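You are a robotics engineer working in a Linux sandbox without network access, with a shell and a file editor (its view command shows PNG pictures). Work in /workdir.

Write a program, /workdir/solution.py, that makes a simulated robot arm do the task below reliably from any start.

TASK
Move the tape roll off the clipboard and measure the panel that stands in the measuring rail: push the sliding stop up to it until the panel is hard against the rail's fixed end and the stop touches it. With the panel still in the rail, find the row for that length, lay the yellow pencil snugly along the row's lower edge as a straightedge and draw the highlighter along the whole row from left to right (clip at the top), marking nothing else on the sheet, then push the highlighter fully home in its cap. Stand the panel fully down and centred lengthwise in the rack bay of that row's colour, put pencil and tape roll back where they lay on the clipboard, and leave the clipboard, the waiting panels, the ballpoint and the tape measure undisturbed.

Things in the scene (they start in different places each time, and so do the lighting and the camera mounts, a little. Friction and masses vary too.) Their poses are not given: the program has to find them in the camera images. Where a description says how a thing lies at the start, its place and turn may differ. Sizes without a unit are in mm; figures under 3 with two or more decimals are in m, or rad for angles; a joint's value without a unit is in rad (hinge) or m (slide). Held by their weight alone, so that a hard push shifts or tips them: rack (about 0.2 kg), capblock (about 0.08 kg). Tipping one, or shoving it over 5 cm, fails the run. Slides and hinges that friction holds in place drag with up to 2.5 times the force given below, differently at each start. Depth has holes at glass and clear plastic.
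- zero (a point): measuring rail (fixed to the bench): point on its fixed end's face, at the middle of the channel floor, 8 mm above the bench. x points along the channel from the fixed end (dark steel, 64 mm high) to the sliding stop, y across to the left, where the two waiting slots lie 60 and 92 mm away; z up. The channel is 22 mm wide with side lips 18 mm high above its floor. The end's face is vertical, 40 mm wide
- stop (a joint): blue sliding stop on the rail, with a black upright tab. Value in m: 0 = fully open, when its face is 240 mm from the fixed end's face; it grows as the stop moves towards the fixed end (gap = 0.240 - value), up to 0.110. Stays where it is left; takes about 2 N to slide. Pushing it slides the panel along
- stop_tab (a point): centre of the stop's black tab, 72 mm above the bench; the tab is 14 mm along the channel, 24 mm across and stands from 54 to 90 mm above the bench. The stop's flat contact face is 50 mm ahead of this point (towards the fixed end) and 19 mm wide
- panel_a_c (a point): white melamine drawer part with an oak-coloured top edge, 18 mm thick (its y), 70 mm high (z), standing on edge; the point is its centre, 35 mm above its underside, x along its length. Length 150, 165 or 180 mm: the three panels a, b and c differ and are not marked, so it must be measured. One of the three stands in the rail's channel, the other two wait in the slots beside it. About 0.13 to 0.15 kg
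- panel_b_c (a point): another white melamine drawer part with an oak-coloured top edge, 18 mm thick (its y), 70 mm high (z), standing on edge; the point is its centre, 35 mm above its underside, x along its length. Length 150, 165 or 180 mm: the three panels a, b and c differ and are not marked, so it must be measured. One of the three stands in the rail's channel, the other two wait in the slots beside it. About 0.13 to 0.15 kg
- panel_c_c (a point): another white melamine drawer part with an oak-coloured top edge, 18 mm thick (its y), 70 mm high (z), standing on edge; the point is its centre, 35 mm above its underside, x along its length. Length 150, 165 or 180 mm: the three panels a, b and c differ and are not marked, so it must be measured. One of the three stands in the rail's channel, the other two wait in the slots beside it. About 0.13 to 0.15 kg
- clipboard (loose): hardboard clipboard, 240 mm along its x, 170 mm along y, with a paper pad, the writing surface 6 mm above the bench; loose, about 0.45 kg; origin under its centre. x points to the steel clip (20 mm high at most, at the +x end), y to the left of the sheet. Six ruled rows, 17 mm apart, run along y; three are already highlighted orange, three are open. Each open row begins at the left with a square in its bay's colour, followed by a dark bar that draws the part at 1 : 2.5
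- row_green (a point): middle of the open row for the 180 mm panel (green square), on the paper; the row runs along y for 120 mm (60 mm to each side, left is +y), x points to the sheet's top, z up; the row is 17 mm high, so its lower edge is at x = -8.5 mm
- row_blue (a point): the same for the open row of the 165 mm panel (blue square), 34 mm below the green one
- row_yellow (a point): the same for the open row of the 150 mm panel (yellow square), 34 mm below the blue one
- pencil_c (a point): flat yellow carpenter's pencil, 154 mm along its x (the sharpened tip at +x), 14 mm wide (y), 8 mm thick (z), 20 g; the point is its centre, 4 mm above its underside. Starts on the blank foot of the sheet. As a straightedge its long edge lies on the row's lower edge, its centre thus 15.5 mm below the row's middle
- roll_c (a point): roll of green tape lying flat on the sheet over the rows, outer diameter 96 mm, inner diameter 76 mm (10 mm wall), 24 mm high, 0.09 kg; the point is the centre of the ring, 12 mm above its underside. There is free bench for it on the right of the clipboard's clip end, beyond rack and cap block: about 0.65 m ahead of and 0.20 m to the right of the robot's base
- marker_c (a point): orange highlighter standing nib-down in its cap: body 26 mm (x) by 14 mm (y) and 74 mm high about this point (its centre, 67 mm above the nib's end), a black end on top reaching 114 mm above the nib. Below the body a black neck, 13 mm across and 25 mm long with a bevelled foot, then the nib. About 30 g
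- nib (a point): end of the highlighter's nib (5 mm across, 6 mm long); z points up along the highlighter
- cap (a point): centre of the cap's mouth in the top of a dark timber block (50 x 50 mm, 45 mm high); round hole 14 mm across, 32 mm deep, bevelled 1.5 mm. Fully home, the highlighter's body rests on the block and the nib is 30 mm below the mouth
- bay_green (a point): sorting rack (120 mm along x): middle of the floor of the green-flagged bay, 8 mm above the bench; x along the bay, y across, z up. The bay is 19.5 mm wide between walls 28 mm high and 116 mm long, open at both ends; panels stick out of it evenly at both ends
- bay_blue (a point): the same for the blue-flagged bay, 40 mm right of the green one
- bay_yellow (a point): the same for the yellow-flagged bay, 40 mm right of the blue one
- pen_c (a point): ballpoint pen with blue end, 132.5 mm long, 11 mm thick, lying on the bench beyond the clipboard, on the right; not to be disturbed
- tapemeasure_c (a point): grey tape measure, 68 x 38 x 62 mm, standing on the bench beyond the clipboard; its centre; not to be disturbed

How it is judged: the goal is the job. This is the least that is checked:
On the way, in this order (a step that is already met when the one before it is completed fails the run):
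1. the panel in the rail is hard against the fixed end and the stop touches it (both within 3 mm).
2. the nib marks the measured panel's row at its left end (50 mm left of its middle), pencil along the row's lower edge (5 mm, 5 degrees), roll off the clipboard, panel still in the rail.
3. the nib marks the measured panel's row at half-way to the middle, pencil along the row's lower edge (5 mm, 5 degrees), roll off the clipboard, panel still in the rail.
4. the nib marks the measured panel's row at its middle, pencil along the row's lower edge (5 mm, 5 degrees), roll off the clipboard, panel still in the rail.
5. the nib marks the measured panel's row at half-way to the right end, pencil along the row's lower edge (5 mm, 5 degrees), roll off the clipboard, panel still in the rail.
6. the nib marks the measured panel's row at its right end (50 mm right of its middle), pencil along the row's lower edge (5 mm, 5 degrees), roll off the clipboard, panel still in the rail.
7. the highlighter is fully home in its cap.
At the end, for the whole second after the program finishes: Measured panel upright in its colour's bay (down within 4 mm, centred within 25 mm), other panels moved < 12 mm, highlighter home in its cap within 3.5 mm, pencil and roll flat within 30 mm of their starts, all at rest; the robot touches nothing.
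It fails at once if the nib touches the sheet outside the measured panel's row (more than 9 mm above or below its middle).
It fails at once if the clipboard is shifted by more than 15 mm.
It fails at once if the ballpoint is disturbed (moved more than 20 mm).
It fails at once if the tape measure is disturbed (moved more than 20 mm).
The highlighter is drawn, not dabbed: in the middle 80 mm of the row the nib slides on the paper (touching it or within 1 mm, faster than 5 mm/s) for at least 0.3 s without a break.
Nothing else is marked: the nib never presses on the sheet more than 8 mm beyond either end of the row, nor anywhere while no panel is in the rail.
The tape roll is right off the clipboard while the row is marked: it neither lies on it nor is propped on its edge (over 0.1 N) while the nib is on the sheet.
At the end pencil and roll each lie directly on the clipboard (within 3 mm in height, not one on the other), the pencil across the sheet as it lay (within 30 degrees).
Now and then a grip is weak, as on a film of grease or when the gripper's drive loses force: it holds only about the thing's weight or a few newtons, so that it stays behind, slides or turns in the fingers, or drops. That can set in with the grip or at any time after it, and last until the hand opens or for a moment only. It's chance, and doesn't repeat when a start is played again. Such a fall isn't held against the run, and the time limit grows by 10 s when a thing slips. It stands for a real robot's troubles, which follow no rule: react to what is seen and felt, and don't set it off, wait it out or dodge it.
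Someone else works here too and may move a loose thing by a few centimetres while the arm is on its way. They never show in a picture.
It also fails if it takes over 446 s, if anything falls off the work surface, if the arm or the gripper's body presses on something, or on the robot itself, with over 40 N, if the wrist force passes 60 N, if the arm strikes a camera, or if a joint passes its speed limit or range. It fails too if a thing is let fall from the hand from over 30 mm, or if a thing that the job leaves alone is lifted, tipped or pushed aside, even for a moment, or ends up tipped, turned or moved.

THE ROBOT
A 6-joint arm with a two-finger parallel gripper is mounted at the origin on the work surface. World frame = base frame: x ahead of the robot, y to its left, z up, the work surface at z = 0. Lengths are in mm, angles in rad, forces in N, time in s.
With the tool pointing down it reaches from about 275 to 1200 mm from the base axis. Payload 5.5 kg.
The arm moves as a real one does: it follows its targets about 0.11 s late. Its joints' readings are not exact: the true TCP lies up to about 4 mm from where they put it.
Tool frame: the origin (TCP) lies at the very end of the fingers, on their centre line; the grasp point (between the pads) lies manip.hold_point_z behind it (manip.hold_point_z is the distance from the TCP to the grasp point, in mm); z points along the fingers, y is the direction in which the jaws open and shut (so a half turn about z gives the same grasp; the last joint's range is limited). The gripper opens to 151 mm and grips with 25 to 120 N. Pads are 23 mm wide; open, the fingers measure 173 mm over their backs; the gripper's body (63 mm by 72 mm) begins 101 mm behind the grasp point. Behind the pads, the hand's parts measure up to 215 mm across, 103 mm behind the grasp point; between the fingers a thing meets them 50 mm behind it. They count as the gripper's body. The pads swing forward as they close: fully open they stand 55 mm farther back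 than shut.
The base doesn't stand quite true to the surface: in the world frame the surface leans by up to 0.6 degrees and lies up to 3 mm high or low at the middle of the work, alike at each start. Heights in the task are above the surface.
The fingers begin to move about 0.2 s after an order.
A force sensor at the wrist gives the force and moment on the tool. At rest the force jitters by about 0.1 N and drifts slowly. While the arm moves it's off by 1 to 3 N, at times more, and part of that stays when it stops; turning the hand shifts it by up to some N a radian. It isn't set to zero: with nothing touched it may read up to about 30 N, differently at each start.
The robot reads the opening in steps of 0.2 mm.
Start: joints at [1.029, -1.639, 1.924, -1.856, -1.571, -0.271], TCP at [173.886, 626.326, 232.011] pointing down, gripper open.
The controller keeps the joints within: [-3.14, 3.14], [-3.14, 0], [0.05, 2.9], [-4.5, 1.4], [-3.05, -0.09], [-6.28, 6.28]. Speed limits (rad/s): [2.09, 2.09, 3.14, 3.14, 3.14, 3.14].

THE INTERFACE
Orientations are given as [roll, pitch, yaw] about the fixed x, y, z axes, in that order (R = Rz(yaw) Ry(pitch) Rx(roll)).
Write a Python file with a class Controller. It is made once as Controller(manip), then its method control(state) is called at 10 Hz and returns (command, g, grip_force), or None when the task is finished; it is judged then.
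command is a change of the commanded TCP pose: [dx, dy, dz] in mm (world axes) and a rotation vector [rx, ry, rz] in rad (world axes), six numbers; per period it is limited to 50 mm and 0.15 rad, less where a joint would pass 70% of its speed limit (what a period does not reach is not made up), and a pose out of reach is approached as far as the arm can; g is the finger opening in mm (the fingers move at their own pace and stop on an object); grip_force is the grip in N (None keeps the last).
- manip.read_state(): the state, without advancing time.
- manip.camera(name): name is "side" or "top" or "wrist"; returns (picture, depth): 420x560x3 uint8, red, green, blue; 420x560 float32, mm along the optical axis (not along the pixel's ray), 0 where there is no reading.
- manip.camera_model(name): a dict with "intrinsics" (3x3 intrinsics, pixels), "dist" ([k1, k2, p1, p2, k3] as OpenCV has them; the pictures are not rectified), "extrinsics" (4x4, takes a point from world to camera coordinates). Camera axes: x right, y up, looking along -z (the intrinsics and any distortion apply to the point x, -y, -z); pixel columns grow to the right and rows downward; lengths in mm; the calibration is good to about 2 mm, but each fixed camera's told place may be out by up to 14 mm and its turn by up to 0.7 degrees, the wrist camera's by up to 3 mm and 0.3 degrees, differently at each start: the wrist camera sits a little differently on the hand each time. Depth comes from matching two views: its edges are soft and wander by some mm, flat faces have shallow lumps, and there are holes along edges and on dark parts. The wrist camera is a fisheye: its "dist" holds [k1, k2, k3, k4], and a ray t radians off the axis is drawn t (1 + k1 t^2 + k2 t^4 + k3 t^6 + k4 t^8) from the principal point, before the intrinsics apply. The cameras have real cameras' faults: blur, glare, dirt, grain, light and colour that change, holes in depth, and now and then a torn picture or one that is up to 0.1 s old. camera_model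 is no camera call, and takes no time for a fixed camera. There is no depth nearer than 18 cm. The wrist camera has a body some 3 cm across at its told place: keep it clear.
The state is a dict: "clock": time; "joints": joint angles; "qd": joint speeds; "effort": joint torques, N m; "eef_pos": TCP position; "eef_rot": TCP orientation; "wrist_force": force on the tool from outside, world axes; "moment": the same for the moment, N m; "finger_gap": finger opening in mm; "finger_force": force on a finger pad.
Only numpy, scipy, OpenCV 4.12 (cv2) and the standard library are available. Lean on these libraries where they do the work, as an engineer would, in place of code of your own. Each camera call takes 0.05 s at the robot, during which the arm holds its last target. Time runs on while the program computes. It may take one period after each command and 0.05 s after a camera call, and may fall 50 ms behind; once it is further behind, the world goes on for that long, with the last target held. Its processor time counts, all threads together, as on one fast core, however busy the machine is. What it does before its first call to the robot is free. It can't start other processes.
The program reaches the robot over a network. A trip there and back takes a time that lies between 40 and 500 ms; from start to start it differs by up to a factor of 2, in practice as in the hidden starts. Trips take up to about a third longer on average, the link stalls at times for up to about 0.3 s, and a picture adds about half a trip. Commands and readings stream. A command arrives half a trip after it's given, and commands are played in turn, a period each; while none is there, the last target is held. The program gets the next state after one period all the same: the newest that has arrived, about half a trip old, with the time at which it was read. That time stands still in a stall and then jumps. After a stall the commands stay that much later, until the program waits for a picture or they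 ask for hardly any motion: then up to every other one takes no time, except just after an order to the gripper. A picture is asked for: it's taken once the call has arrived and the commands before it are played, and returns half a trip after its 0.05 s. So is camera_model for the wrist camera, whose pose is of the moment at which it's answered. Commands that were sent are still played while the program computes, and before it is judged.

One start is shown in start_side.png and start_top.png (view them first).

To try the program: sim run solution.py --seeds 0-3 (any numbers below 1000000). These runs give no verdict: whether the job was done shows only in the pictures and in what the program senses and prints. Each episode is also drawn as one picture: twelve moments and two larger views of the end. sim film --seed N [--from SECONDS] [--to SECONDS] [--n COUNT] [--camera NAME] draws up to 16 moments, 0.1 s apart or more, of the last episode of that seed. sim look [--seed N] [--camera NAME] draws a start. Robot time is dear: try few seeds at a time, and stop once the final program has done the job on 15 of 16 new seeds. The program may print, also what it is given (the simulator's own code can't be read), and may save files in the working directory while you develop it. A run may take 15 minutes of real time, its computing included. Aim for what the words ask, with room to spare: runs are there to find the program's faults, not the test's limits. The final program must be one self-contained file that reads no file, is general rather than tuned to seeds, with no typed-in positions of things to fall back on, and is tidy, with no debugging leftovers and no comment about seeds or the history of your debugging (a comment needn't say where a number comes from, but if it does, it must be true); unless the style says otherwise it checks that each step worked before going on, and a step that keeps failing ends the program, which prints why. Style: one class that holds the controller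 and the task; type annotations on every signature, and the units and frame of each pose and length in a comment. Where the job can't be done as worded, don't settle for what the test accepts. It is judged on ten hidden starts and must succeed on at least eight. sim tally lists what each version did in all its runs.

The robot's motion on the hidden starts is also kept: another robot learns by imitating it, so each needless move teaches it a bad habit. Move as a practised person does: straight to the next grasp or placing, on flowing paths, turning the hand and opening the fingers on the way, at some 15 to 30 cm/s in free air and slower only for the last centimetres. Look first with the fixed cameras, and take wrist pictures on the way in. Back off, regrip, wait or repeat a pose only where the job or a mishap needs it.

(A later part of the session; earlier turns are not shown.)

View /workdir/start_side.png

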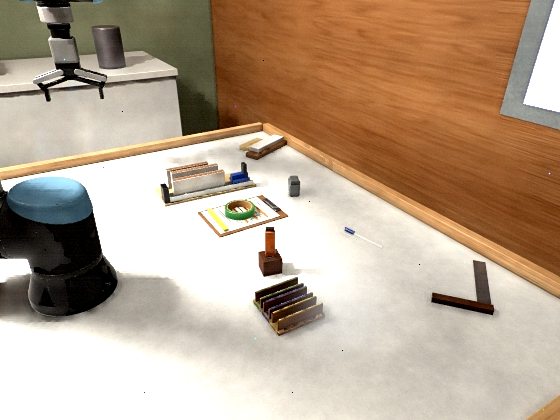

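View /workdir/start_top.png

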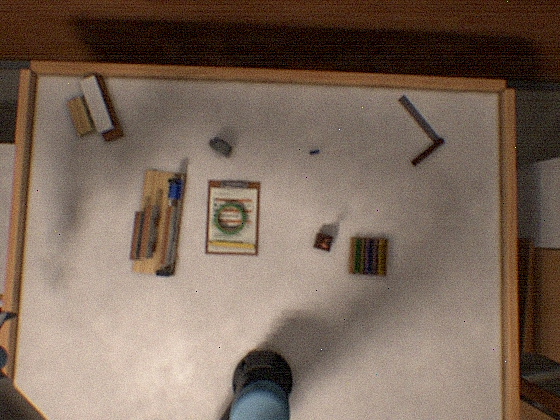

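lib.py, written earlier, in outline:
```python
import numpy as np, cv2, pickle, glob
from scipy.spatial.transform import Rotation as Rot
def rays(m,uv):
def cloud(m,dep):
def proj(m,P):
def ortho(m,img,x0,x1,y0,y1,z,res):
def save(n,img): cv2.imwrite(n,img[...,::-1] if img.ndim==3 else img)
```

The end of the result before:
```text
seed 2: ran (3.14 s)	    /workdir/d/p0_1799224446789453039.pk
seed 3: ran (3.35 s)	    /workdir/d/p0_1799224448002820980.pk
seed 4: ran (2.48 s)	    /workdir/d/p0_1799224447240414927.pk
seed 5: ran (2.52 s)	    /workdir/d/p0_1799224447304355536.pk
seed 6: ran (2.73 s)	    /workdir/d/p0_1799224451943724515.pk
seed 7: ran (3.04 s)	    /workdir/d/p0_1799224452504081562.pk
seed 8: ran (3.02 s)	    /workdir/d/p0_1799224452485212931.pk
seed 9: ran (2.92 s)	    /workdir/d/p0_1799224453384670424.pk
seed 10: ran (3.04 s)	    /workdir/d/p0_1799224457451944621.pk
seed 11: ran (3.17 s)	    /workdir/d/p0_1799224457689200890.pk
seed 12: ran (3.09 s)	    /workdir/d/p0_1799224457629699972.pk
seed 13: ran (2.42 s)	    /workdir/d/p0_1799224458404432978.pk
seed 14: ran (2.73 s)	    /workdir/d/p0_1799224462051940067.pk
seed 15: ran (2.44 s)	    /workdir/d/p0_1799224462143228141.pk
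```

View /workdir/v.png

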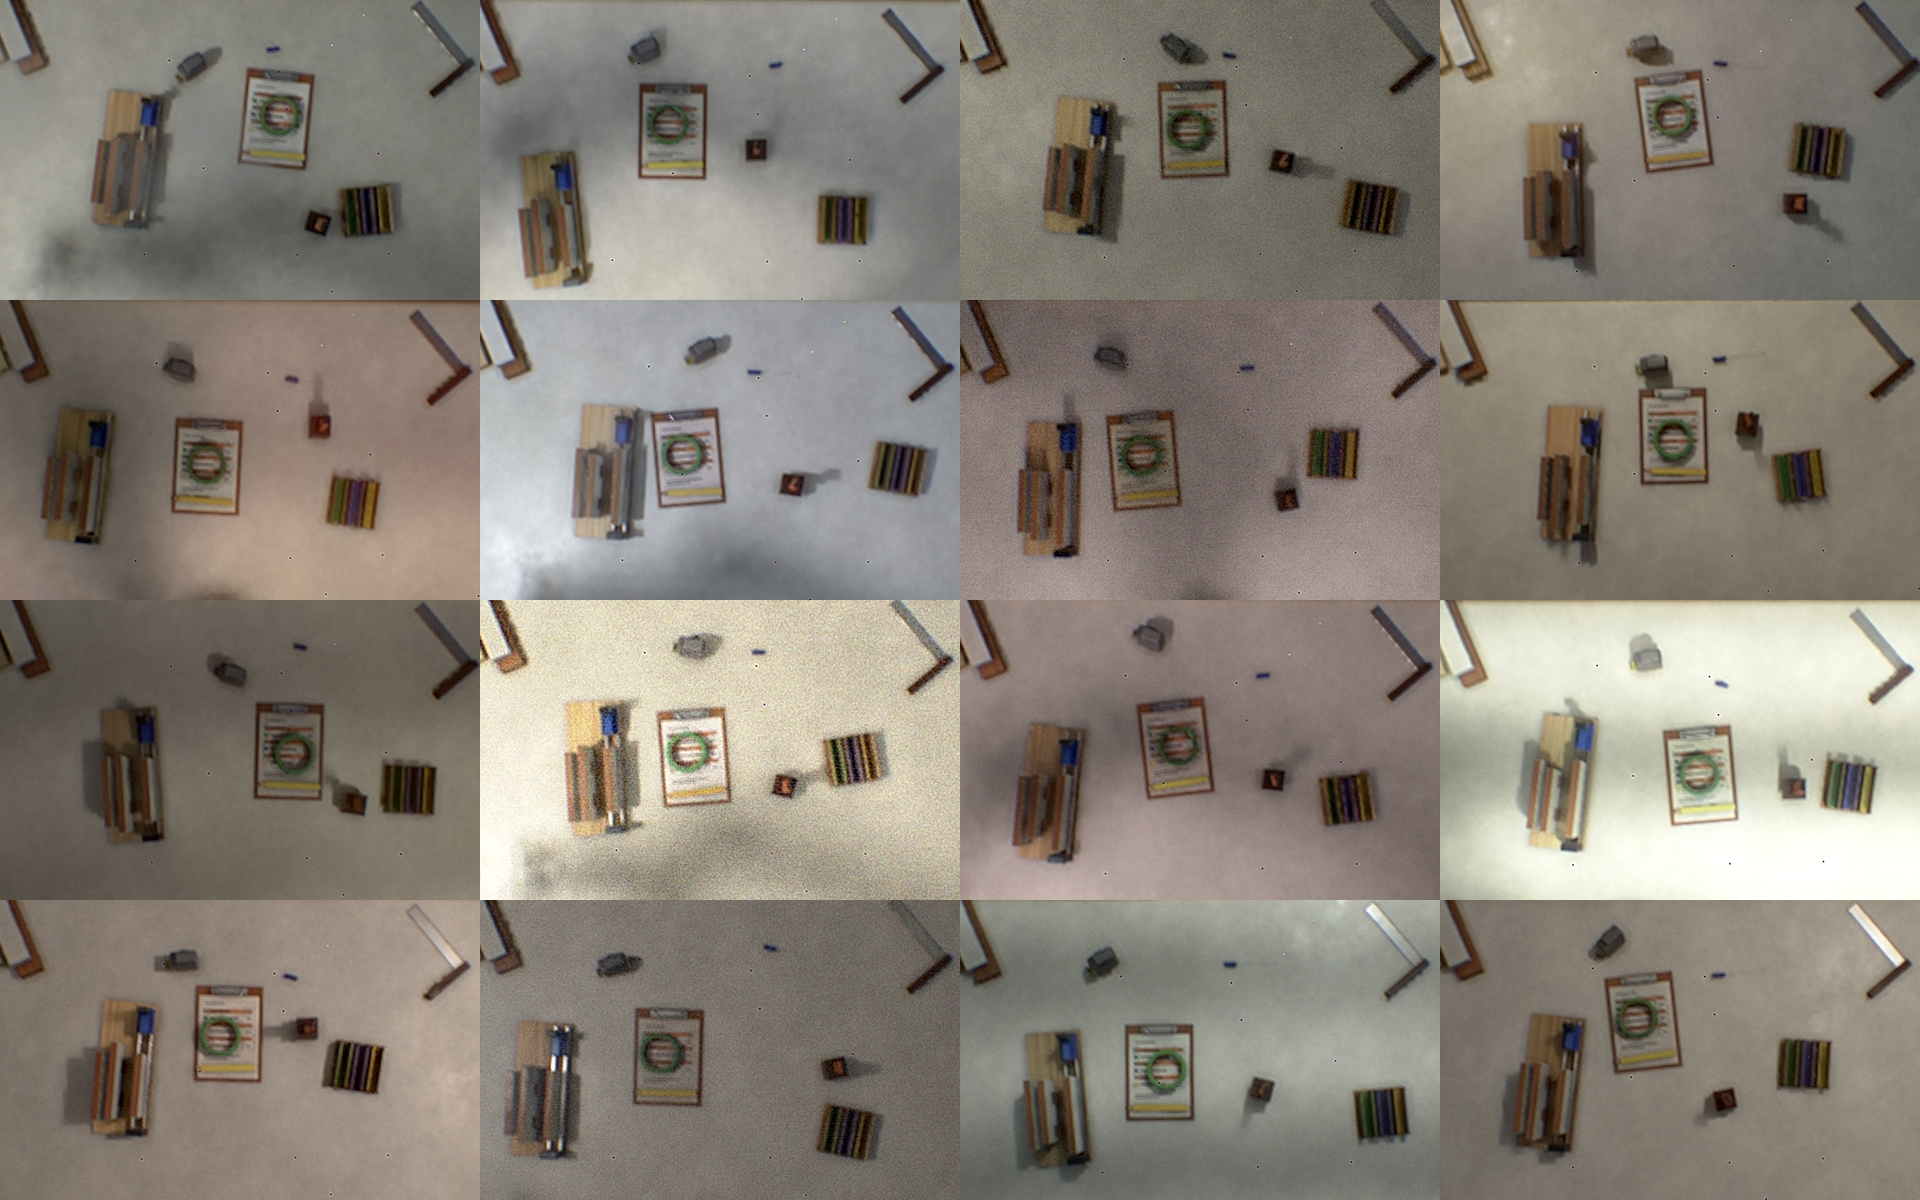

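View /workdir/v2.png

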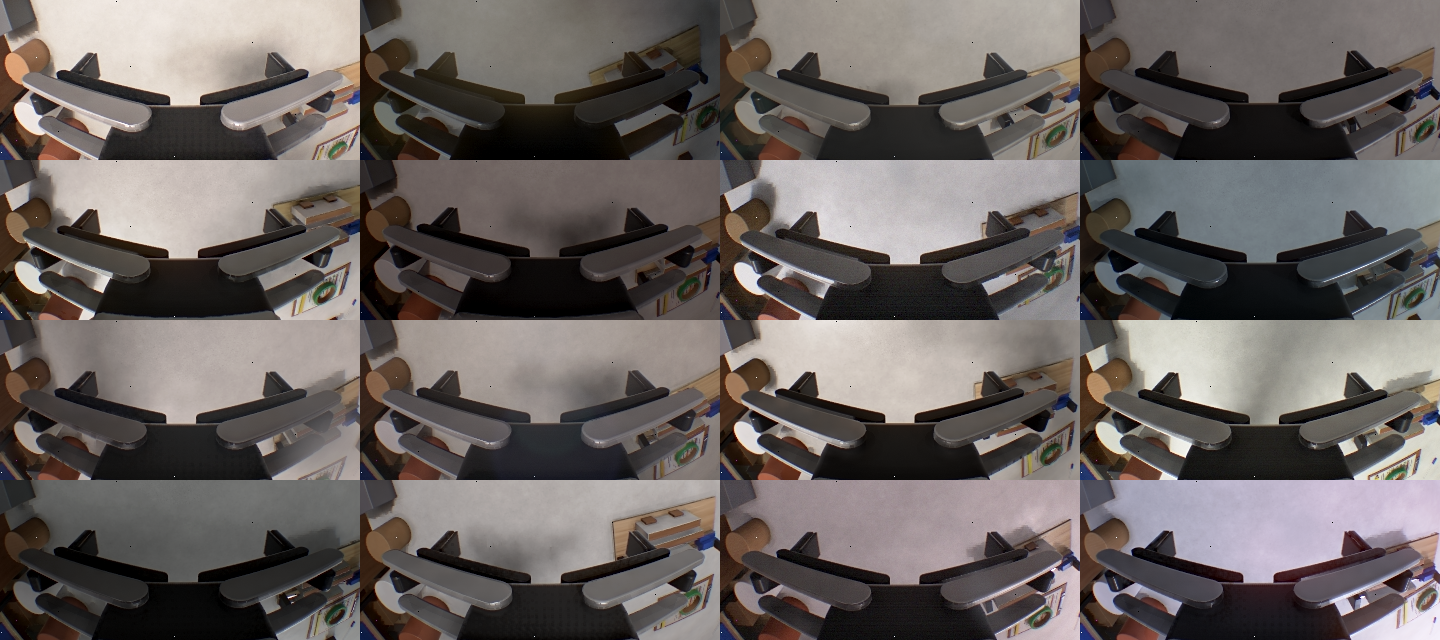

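```bash
cd /workdir; cat > a2.py <<'E'
from lib import *
from scipy.spatial import cKDTree
from scipy import ndimage as ndi
def maps(o):
    im,d=o['top'][0];P=cloud(o['top_m'],d)
    ok=(P[...,0]>200)&(P[...,0]<930)&(np.abs(P[...,1])<560)&(P[...,2]<160)
    p=P[ok];c=cv2.GaussianBlur(im,(0,0),0.8)[ok].astype(float)
    A=np.c_[p[:,:2],np.ones(len(p))];k=np.abs(p[:,2])<30
    for t in (12,7,5,5):
        w=np.linalg.lstsq(A[k],p[k,2],rcond=None)[0];k=np.abs(p[:,2]-A@w)<t
    h=p[:,2]-A@w;print(w*[1000,1000,1],h[k].std())
    X,Y=np.meshgrid(np.arange(930,200,-2.5),np.arange(560,-560,-2.5),indexing='ij')
    dd,i=cKDTree(p[:,:2]).query(np.c_[X.ravel(),Y.ravel()])
    return h[i].reshape(X.shape),c[i].reshape(*X.shape,3)
t=[];u=[]
for f in sorted(glob.glob('d/s_*')):
    o=pickle.load(open(f,'rb'));h,c=maps(o);t.append(hcol(h,-10,130))
    c=c.astype(np.uint8);b=cv2.medianBlur(c,101);u.append(np.clip(c/b*160.,0,255).astype(np.uint8))
save('v.png',np.vstack([np.hstack(t[i:i+4]) for i in range(0,16,4)]))
save('v2.png',np.vstack([np.hstack(u[i:i+4]) for i in range(0,16,4)]))
E
python3 a2.py
```

View /workdir/v.png

View /workdir/v2.png

```text
[-11.011   7.785  10.557] 2.472847360651082
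[-11.607  17.166   8.097] 2.5095598204683127
[-3.433  9.186 17.48 ] 2.4893658912622136
[-10.061  -1.957  13.767] 2.488408705779321
[-12.957   7.166  -4.036] 2.5140778026547244
[-9.518  6.578  0.798] 2.4999931852550206
[-7.322 -2.128  5.64 ] 2.486980321123309
[0.098 4.884 3.689] 2.47380292711715
[-8.309  4.698  8.291] 2.4874620430813783
[-6.462  4.856  8.224] 2.5079041798727015
[-11.943  14.919   4.867] 2.509285702396862
[-16.454   4.934  12.601] 2.5241930033093425
[-3.046 13.118 -0.159] 2.48902757461812
[1.071 9.034 7.862] 2.500358770539811
[-8.744  4.581  7.707] 2.507300857428182
[-14.984  10.816  15.322] 2.504281610541127
```

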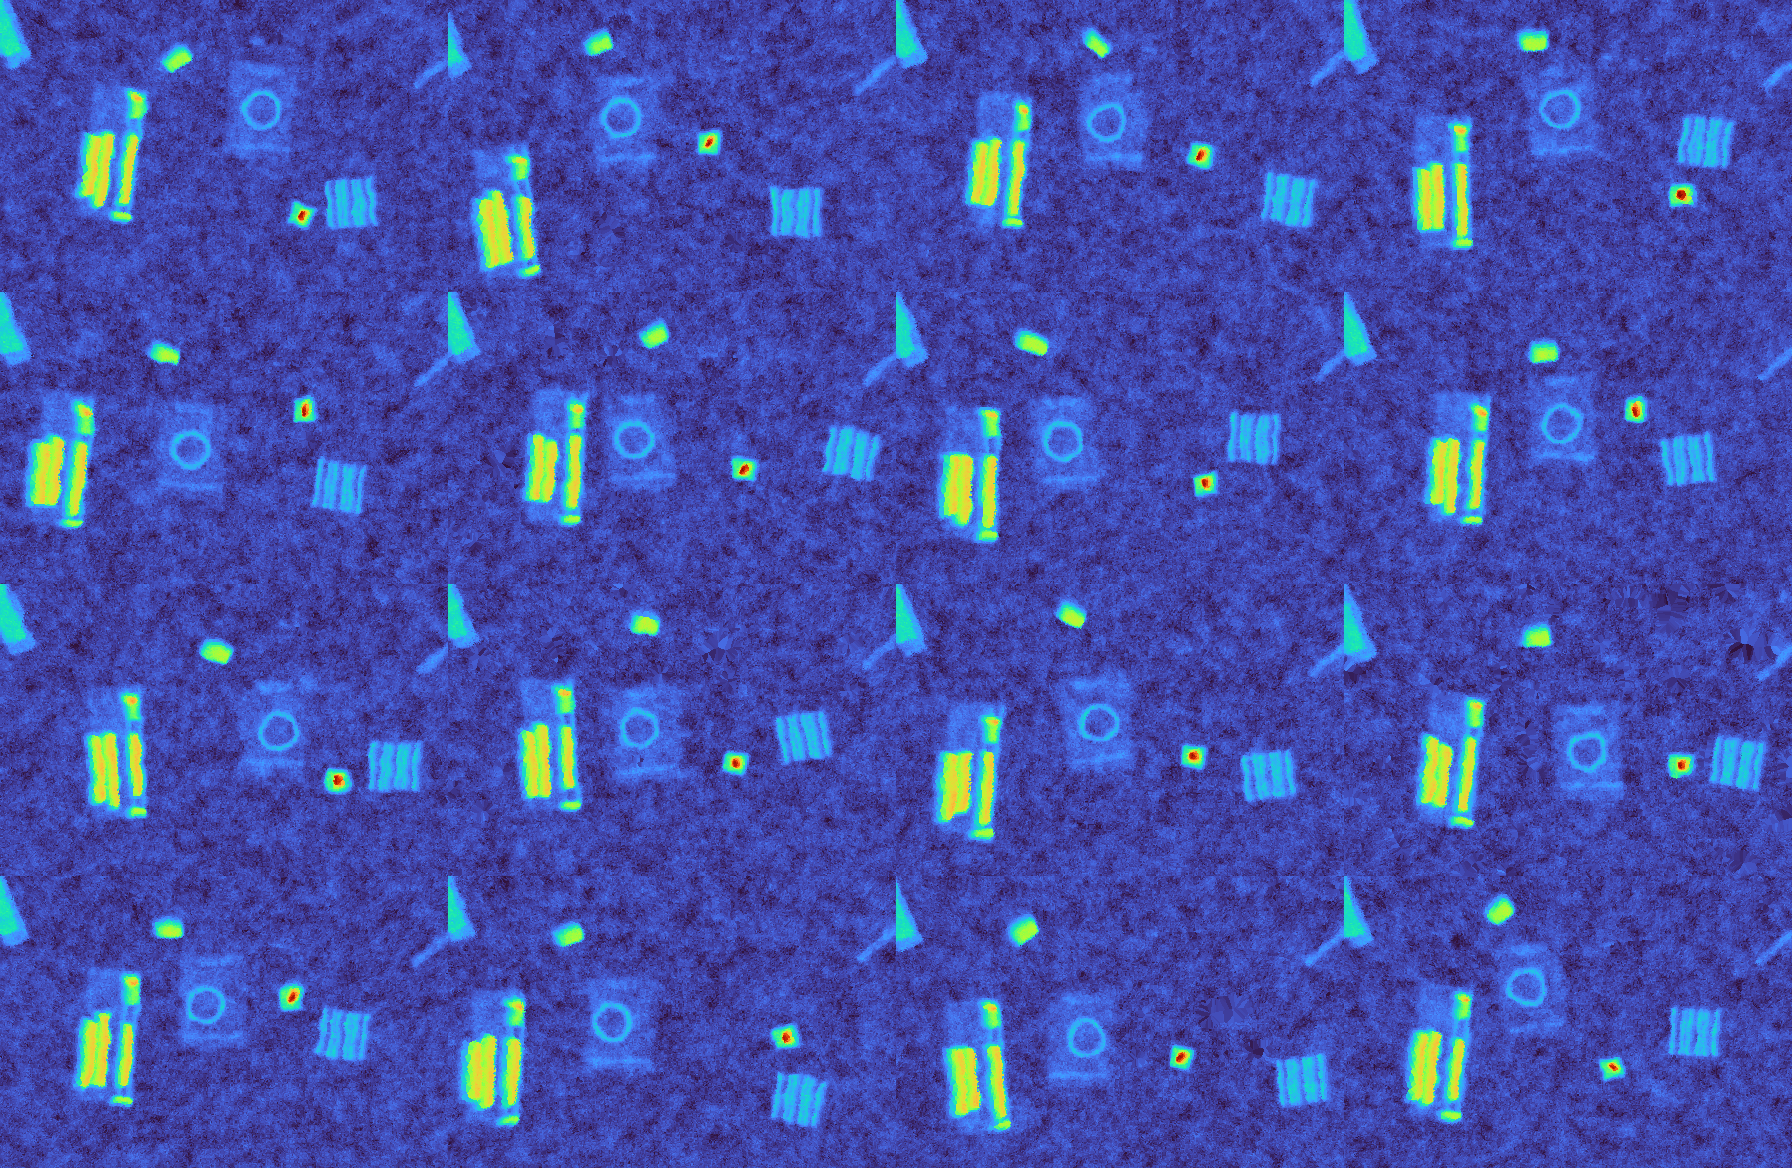

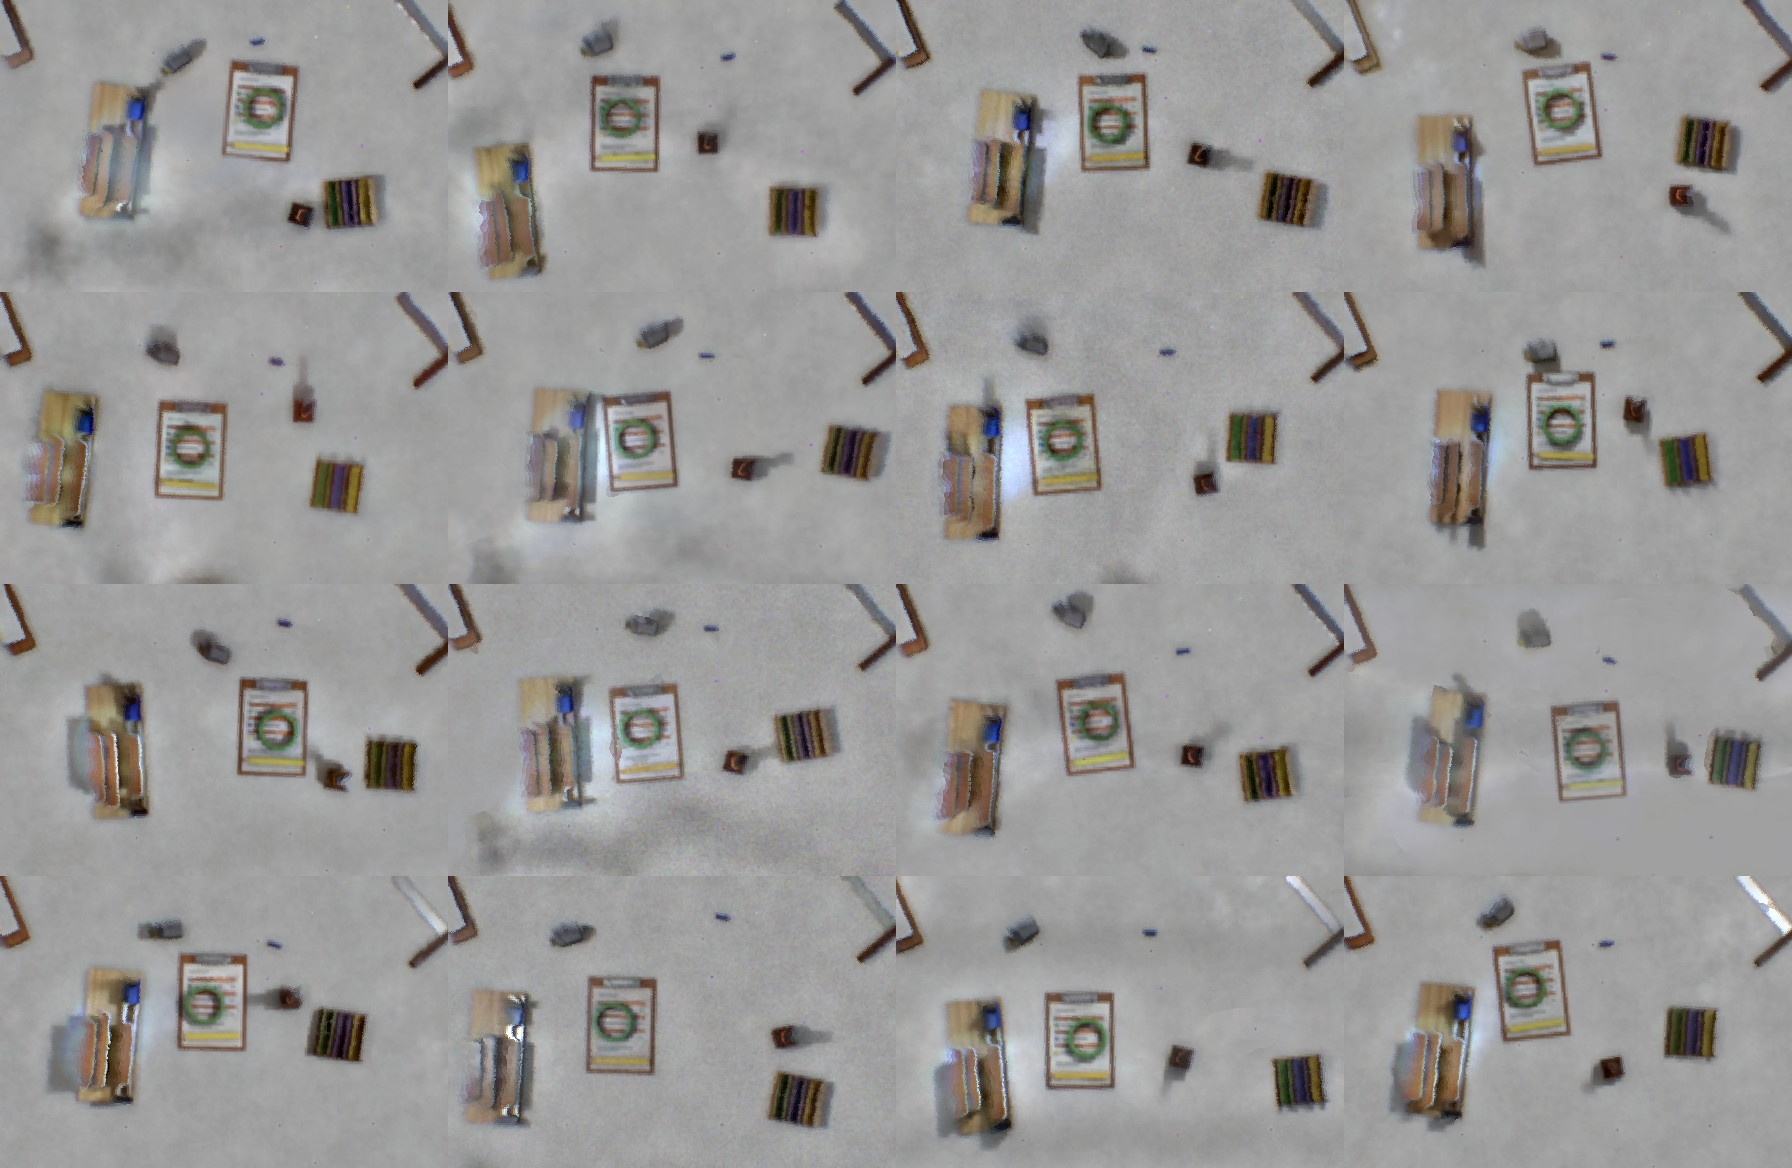

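```bash
cd /workdir; cat > probe1.py <<'E'
import numpy as np, cv2, pickle, time
from scipy.spatial.transform import Rotation as Rot
from scipy.spatial import cKDTree
np.set_printoptions(precision=2,suppress=True,linewidth=160)
def rays(m,uv):
    K=m['intrinsics'];d=np.asarray(m['dist'],float);uv=np.asarray(uv,float).reshape(-1,1,2)
    p=cv2.undistortPoints(uv,K,d).reshape(-1,2)
    return np.c_[p[:,0],-p[:,1],-np.ones(len(p))]
def maps(m,im,dep):
    v,u=np.mgrid[:420,:560]
    r=rays(m,np.c_[u.ravel(),v.ravel()])*dep.reshape(-1,1)
    T=np.linalg.inv(m['extrinsics']);P=(r@T[:3,:3].T+T[:3,3]).reshape(420,560,3)
    ok=(P[...,0]>200)&(P[...,0]<930)&(np.abs(P[...,1])<600)&(P[...,2]<160)&(dep>0)
    p=P[ok];c=cv2.GaussianBlur(im,(0,0),0.8)[ok].astype(float)
    A=np.c_[p[:,:2],np.ones(len(p))];k=np.abs(p[:,2])<30
    for t in (12,7,5,5):
        w=np.linalg.lstsq(A[k],p[k,2],rcond=None)[0];k=np.abs(p[:,2]-A@w)<t
    h=p[:,2]-A@w
    X,Y=np.meshgrid(np.arange(200,930,3),np.arange(-600,600,3),indexing='ij')
    dd,i=cKDTree(p[:,:2]).query(np.c_[X.ravel(),Y.ravel()])
    return h[i].reshape(X.shape).astype(np.float32),c[i].reshape(*X.shape,3)
def match(H,fn,rad,yaws):
    n=int(rad/3);g=np.arange(-n,n+1)*3.;X,Y=np.meshgrid(g,g,indexing='ij');best=None
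    Hp=cv2.copyMakeBorder(H,n,n,n,n,cv2.BORDER_CONSTANT,value=0)
    for a in yaws:
        x=X*np.cos(a)+Y*np.sin(a);y=-X*np.sin(a)+Y*np.cos(a)
        T=fn(x,y).astype(np.float32);M=np.isfinite(T).astype(np.float32);T=np.nan_to_num(T)
        s=cv2.matchTemplate(Hp,T,cv2.TM_SQDIFF,mask=M)/M.sum()
        i,j=np.unravel_index(s.argmin(),s.shape)
        if best is None or s[i,j]<best[3]: best=(200+3*i,-600+3*j,a,s[i,j])
    return np.array(best)
def boxes(*bs):
    def f(x,y):
        T=np.full(x.shape,np.nan)
        for x0,x1,y0,y1,h in bs: T[(x>=x0)&(x<=x1)&(y>=y0)&(y<=y1)]=h
        return T
    return f
def coarse(H):
    ys=np.radians(np.arange(-15,16,1.5))
    rail=match(H,boxes((-160,190,-45,125,5),(-140,-130+0,-20,20,64),(-130,-100,-9,9,np.nan),(-100,30,-9,9,78),(30,110,-9,9,np.nan),(110,170,-12,12,50),(-120,80,45,108,np.nan),(-90,30,51,101,70)),230,ys)
    roll=match(H,lambda x,y:np.where(np.hypot(x,y)>60,np.nan,np.where(np.abs(np.hypot(x,y)-43)<5,28,6)),60,[0])
    rack=match(H,boxes((-72,72,-75,75,0),(-58,58,-60,60,24)),110,ys)
    mk=match(H,boxes((-36,36,-36,36,0),(-25,25,-25,25,45),(-9,9,-9,9,120)),40,[0])
    return rail,roll,rack,mk
def rot(p): return Rot.from_euler('xyz',[np.pi+p[5],p[4],p[3]])
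class Controller:
    def __init__(s,m): s.m=m;s.gen=s.run();s.g=151;s.f=40;s.out={'log':[],'views':{}}
    def control(s,st):
        s.st=st
        try: p=next(s.gen)
        except StopIteration:
            f=f'/workdir/d/p1_{time.time_ns()}.pk';print(f);pickle.dump(s.out,open(f,'wb'));return None
        c=np.r_[p[:3]-s.p[:3],(rot(p)*rot(s.p).inv()).as_rotvec()];s.p=p.copy()
        s.out['log'].append((st,p.copy(),s.g))
        return c,s.g,s.f
    def move(s,*w):
        P=[s.p]+[np.r_[q,0,0][:6] for q,v in w];t=[0]
        for a,b,(q,v) in zip(P,P[1:],w): t.append(t[-1]+max(np.linalg.norm(b[:3]-a[:3])/v,np.abs(b[3:]-a[3:]).max()/1.2,1e-3))
        P=np.array(P);ts=np.arange(-3,np.ceil(t[-1]*10)+4)*.1
        S=np.c_[[np.convolve(np.interp(ts,t,P[:,i]),np.array([1,2,2,1])/6,'valid') for i in range(6)]].T
        yield from S[1:]
    def hold(s,n):
        for _ in range(n): yield s.p
    def look(s,name):
        yield from s.hold(3)
        im,d=s.m.camera('wrist');st=s.m.read_state();m=s.m.camera_model('wrist')
        s.out['views'][name]=(im,d,m,st,s.p.copy(),s.g)
    def run(s):
        s.p=np.r_[s.st['eef_pos'],s.st['eef_rot'][2],0,0]
        im,d=s.m.camera('top');m=s.m.camera_model('top');s.out['top']=(im,d,m)
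        rail,roll,rack,mk=coarse(maps(m,im,d)[0]);print(rail,roll,rack,mk);s.out['coarse']=rail,roll,rack,mk
        yield from s.look('start')
        def at(o,x,y,z,a=0): return np.array([o[0]+x*np.cos(o[2])-y*np.sin(o[2]),o[1]+x*np.sin(o[2])+y*np.cos(o[2]),z,o[2]+a])
        s.g=40
        yield from s.move((at(rail,-40,0,130),250));yield from s.look('rail0')
        s.g=0
        yield from s.move((at(rail,40,0,130,np.pi/2),250));yield from s.look('rail90')
        s.g=125
        yield from s.move((at(roll,-20,0,70),250));yield from s.look('roll0')
        s.g=35
        yield from s.move((at(roll,-40,-30,60,np.pi/2),250));yield from s.look('roll90')
        yield from s.move((at(roll,0,0,170),250),(at(mk,-30,0,170),250));yield from s.look('mk')
        s.g=18
        yield from s.move((at(rack,-30,0,170),250),(at(rack,-20,0,110),250));yield from s.look('rack')
        s.g=0
        q=np.array([roll[0]-230,roll[1],0,0.])
        yield from s.move((at(rack,-30,0,170),250),(q+[0,0,170,0],250),(q+[0,0,10,0],250));yield from s.look('bench')
        yield from s.hold(4)
        f0=s.st['wrist_force'].copy()
        while s.st['wrist_force'][2]-f0[2]<6 and s.p[2]>-12: yield s.p-[0,0,.2,0,0,0]
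        yield from s.hold(10)
        yield from s.look('touch')
        for i in range(15): yield s.p+[0,0,.2,0,0,0]
        yield from s.hold(5)
E
python3 - <<'E'
import sys;sys.path.insert(0,'/workdir')
from probe1 import *
import glob
for f in sorted(glob.glob('/workdir/d/s_*')):
    o=pickle.load(open(f,'rb'));t=time.time();print(*coarse(maps(o['top_m'],*o['top'][0])[0]),round(time.time()-t,2))
E
```

```text
[524.   237.    -0.13 240.65] [656.   -93.     0.    34.42] [ 422.   -315.      0.03   57.63] [ 392.   -195.      0.    322.78] 0.72
[386.  366.    0.1 298.2] [635.   129.     0.    45.75] [ 401.   -309.      0.     53.29] [575.   -93.     0.   255.47] 0.69
[506.   258.    -0.1  252.14] [623.  33.   0.  45.] [ 431.   -420.     -0.16   56.1 ] [ 542.   -201.      0.    303.24] 0.68
[455.   267.     0.   189.99] [659.    21.     0.    43.98] [ 575.   -342.     -0.13   60.19] [ 446.   -282.      0.    292.66] 0.68
[488.   360.    -0.13 345.68] [536.    84.     0.    44.05] [ 443.   -285.     -0.16   66.94] [ 635.   -201.      0.    305.72] 0.67
[500.   246.     0.   266.57] [563.    96.     0.    42.96] [ 527.   -447.     -0.21   59.51] [ 488.   -180.      0.    233.64] 0.62
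[461.   327.     0.   273.26] [557.   144.     0.    51.18] [ 566.   -333.     -0.05   65.6 ] [ 452.   -213.      0.    241.13] 0.63
[494.   228.     0.   251.59] [599.    18.     0.    44.24] [ 512.   -300.      0.16   67.07] [ 635. -168.    0.  301.] 0.61
[497.   222.     0.05 257.85] [ 563. -135.    0.   44.] [ 476.   -423.      0.     59.42] [ 440.   -282.      0.    294.44] 0.67
[512.   261.     0.   229.62] [569.    84.     0.    42.42] [ 548.   -327.      0.16   58.46] [ 482.   -159.      0.    226.23] 0.61
[440.   330.    -0.08 309.83] [584.    54.     0.    42.83] [ 452.   -369.      0.1    58.75] [ 500.   -183.      0.    230.24] 0.72
[473.   249.    -0.13 252.55] [512.   -48.     0.    50.43] [ 482.   -420.     -0.18   58.88] [ 479.   -282.      0.    321.46] 0.6
[509.   243.    -0.08 238.54] [608.    48.     0.    39.66] [ 533.   -297.     -0.13   62.49] [ 626.  -168.     0.   377.5] 0.59
[458.   399.     0.   318.74] [566.   150.     0.    42.55] [ 374.   -315.     -0.21   59.42] [ 527.   -285.      0.    283.67] 0.57
[443.   309.     0.1  300.95] [524.    84.     0.    47.16] [ 422.   -453.      0.1    55.51] [ 476.   -150.      0.    251.18] 0.56
[467.  279.   -0.1 225.6] [653.   105.     0.    46.65] [ 539.   -315.     -0.05   60.6 ] [ 452.   -111.      0.    286.54] 0.58
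```

```bash
cd /workdir; sim run probe1.py --seeds 0-1 | tee p1.txt; cat > a3.py <<'E'
from lib import *
import re,os
fs=re.findall(r'/workdir/d/p1_\S+',open('p1.txt').read())
for k,f in enumerate(fs):
    o=pickle.load(open(f,'rb'));pickle.dump(o,open(f'd/w_{k}.pk','wb'))
    V=list(o['views'].values())
    save(f'v{k}.png',np.vstack([np.hstack([v[0] for v in V[i:i+3]]) for i in (0,3,6)]))
    for n,v in o['views'].items(): print(n,v[3]['clock'],v[3]['eef_pos']-v[4][:3],v[3]['finger_gap'],v[3]['wrist_force'])
    for st,p,g in o['log'][-55:]: print('%.2f'%st['clock'],'%.2f %.2f'%(p[2],st['eef_pos'][2]),st['wrist_force'],st['finger_gap'],st['finger_force'])
E
python3 a3.py
```

View /workdir/v0.png

```text
seed 0: ran (33.47 s, 0.42 s of it while the program computed)
  peaks (forces smoothed over 0.04 s; joint_speed as a share of its limit): {'wrist_N': 56.68, 'joint_speed': 0.4}
  printed:
    [524.   237.    -0.13 240.65] [656.   -93.     0.    34.42] [ 422.   -315.      0.03   57.63] [ 392.   -195.      0.    322.78]
    /workdir/d/p1_1799224580227538059.pk
seed 1: stopped at 31.08 s: the force at the wrist passed 60 N (31.08 s, 0.33 s of it while the program computed)
  peaks (forces smoothed over 0.04 s; joint_speed as a share of its limit): {'wrist_N': 60.05, 'joint_speed': 0.39}
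  printed:
    [386.  366.    0.1 298.2] [635.   129.     0.    45.75] [ 401.   -309.      0.     53.29] [575.   -93.     0.   255.47]
seed 0 drawn, picture: /workdir/pics/film_18_0.png
seed 1 drawn, picture: /workdir/pics/film_18_1.png
2 run
start 1.4833 [0.022 0.037 0.013] 150.809 [ 2.187  4.283 -7.132]
rail0 4.9083 [-0.02   0.03   0.018] 39.913000000000004 [ 5.004  1.082 -7.353]
rail90 7.6333 [0.008 0.039 0.03 ] -0.0 [ 1.905  4.386 -7.249]
roll0 10.35 [0.013 0.038 0.004] 124.99700000000001 [ 4.854  1.572 -7.285]
roll90 13.0833 [0.014 0.015 0.039] 34.894 [ 1.551  4.659 -7.119]
mk 17.0083 [-0.013  0.04   0.001] 34.894 [ 5.036  1.6   -7.394]
rack 19.1333 [-0.015  0.058 -0.004] 17.925 [ 5.131  1.515 -7.2  ]
bench 22.2583 [-0.007  0.033  0.01 ] 0.0 [ 4.9    1.615 -7.132]
touch 29.55 [ 0.157 -0.235  0.855] 0.0 [-18.461  14.313  42.891]
25.52 4.60 5.61 [ 4.99   1.514 -7.225] 0.0 0.0
25.62 4.40 5.37 [ 4.847  1.315 -7.017] 0.0 0.0
25.73 4.20 5.17 [ 4.717  1.429 -6.798] 0.0 0.0
25.82 4.00 5.02 [ 4.684  1.459 -7.101] -0.0 0.0
25.93 3.80 4.80 [ 4.892  1.391 -6.781] 0.0 0.0
26.02 3.60 4.59 [ 4.671  1.619 -6.829] 0.0 0.0
26.12 3.40 4.39 [ 5.007  1.464 -6.883] 0.0 0.0
26.23 3.20 4.21 [ 4.877  1.493 -6.874] 0.0 0.0
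26.32 3.00 3.97 [ 4.658  1.389 -7.044] 0.0 0.0
26.43 2.80 3.79 [ 4.831  1.219 -7.294] -0.0 0.0
26.52 2.60 3.59 [ 4.751  1.602 -7.02 ] 0.0 0.0
26.62 2.40 3.37 [ 4.918  1.079 -7.045] 0.0 0.0
26.73 2.20 3.21 [ 4.843  1.362 -7.023] 0.0 0.0
26.82 2.00 2.98 [ 4.67   1.153 -7.16 ] 0.0 0.0
26.92 1.80 2.81 [ 4.815  1.311 -7.193] 0.0 0.0
26.92 1.60 2.81 [ 4.815  1.311 -7.193] 0.0 0.0
26.92 1.40 2.81 [ 4.815  1.311 -7.193] 0.0 0.0
27.23 1.20 2.26 [ 4.729  1.563 -7.198] 0.0 0.0
27.32 1.00 2.22 [ 5.233  1.678 -6.913] 0.0 0.0
27.43 0.80 1.97 [ 5.017  1.605 -7.139] 0.0 0.0
27.52 0.60 1.72 [ 5.011  1.587 -7.123] 0.0 0.0
27.62 0.40 1.54 [ 4.05   1.991 -4.194] 0.0 1.3649892532157537
27.73 0.40 1.43 [-0.179  4.312  4.418] 0.0 5.784427865073667
27.82 0.40 1.40 [-4.49   6.469 13.56 ] 0.0 10.268556722730864
27.93 0.40 1.35 [-8.618  8.715 22.753] 0.0 14.840126574999886
28.02 0.40 1.30 [-13.128  11.375  32.292] 0.0 19.643858785566408
28.12 0.40 1.28 [-17.305  14.035  41.271] 0.0 24.157030060887337
28.23 0.40 1.26 [-18.521  14.338  43.247] 0.0 25.007932445732877
28.32 0.40 1.31 [-18.365  14.131  43.065] 0.0 24.90357396629406
28.43 0.40 1.28 [-18.436  14.306  42.982] 0.0 24.899632637389004
28.52 0.40 1.27 [-18.457  14.335  42.936] 0.0 24.898701397469267
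28.62 0.40 1.25 [-18.494  14.517  42.749] 0.0 24.891543542034924
28.73 0.40 1.25 [-18.534  14.297  43.015] 0.0 24.89191789441975
28.82 0.40 1.27 [-18.74   14.378  42.922] 0.0 24.89229499886278
28.93 0.40 1.30 [-18.435  14.181  43.054] 0.0 24.894973369664513
29.02 0.60 1.28 [-18.513  14.482  42.989] 0.0 24.89135614450788
29.92 0.80 1.25 [-18.467  14.436  43.003] 0.0 24.898143756436184
30.02 1.00 1.29 [-18.502  14.38   42.899] 0.0 24.890755569795147
30.12 1.20 1.26 [-18.326  14.323  42.817] 0.0 24.88590355234919
30.15 1.40 1.28 [-18.146  13.93   42.038] 0.0 24.38880666217301
30.15 1.60 1.28 [-18.146  13.93   42.038] 0.0 24.38880666217301
30.42 1.80 1.36 [-6.545  7.906 17.606] 0.0 12.318516079540132
30.52 2.00 1.42 [-4.691  6.781 14.199] 0.0 10.607919015819789
30.62 2.20 1.45 [-2.125  5.55   8.245] 0.0 7.512522100696515
30.72 2.40 1.49 [ 1.61   3.562 -0.267] 0.0 3.3859587519009438
30.82 2.60 1.58 [ 4.515  1.684 -6.158] 0.0 0.4657566794867307
30.92 2.80 1.70 [ 4.912  1.472 -7.019] 0.0 0.0
31.02 3.00 1.89 [ 4.909  1.565 -7.088] 0.0 0.0
31.12 3.20 2.10 [ 4.917  1.343 -7.311] -0.0 0.0
31.22 3.40 2.28 [ 5.055  1.464 -6.964] 0.0 0.0
31.32 3.40 2.49 [ 5.081  1.59  -7.114] 0.0 0.0
31.42 3.40 2.67 [ 5.177  1.465 -7.133] -0.0 0.0
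31.52 3.40 2.90 [ 4.951  1.439 -7.168] -0.0 0.0
31.62 3.40 3.09 [ 4.905  1.327 -7.129] -0.0 0.0
31.72 3.40 3.29 [ 5.005  1.656 -7.223] 0.0 0.0
```

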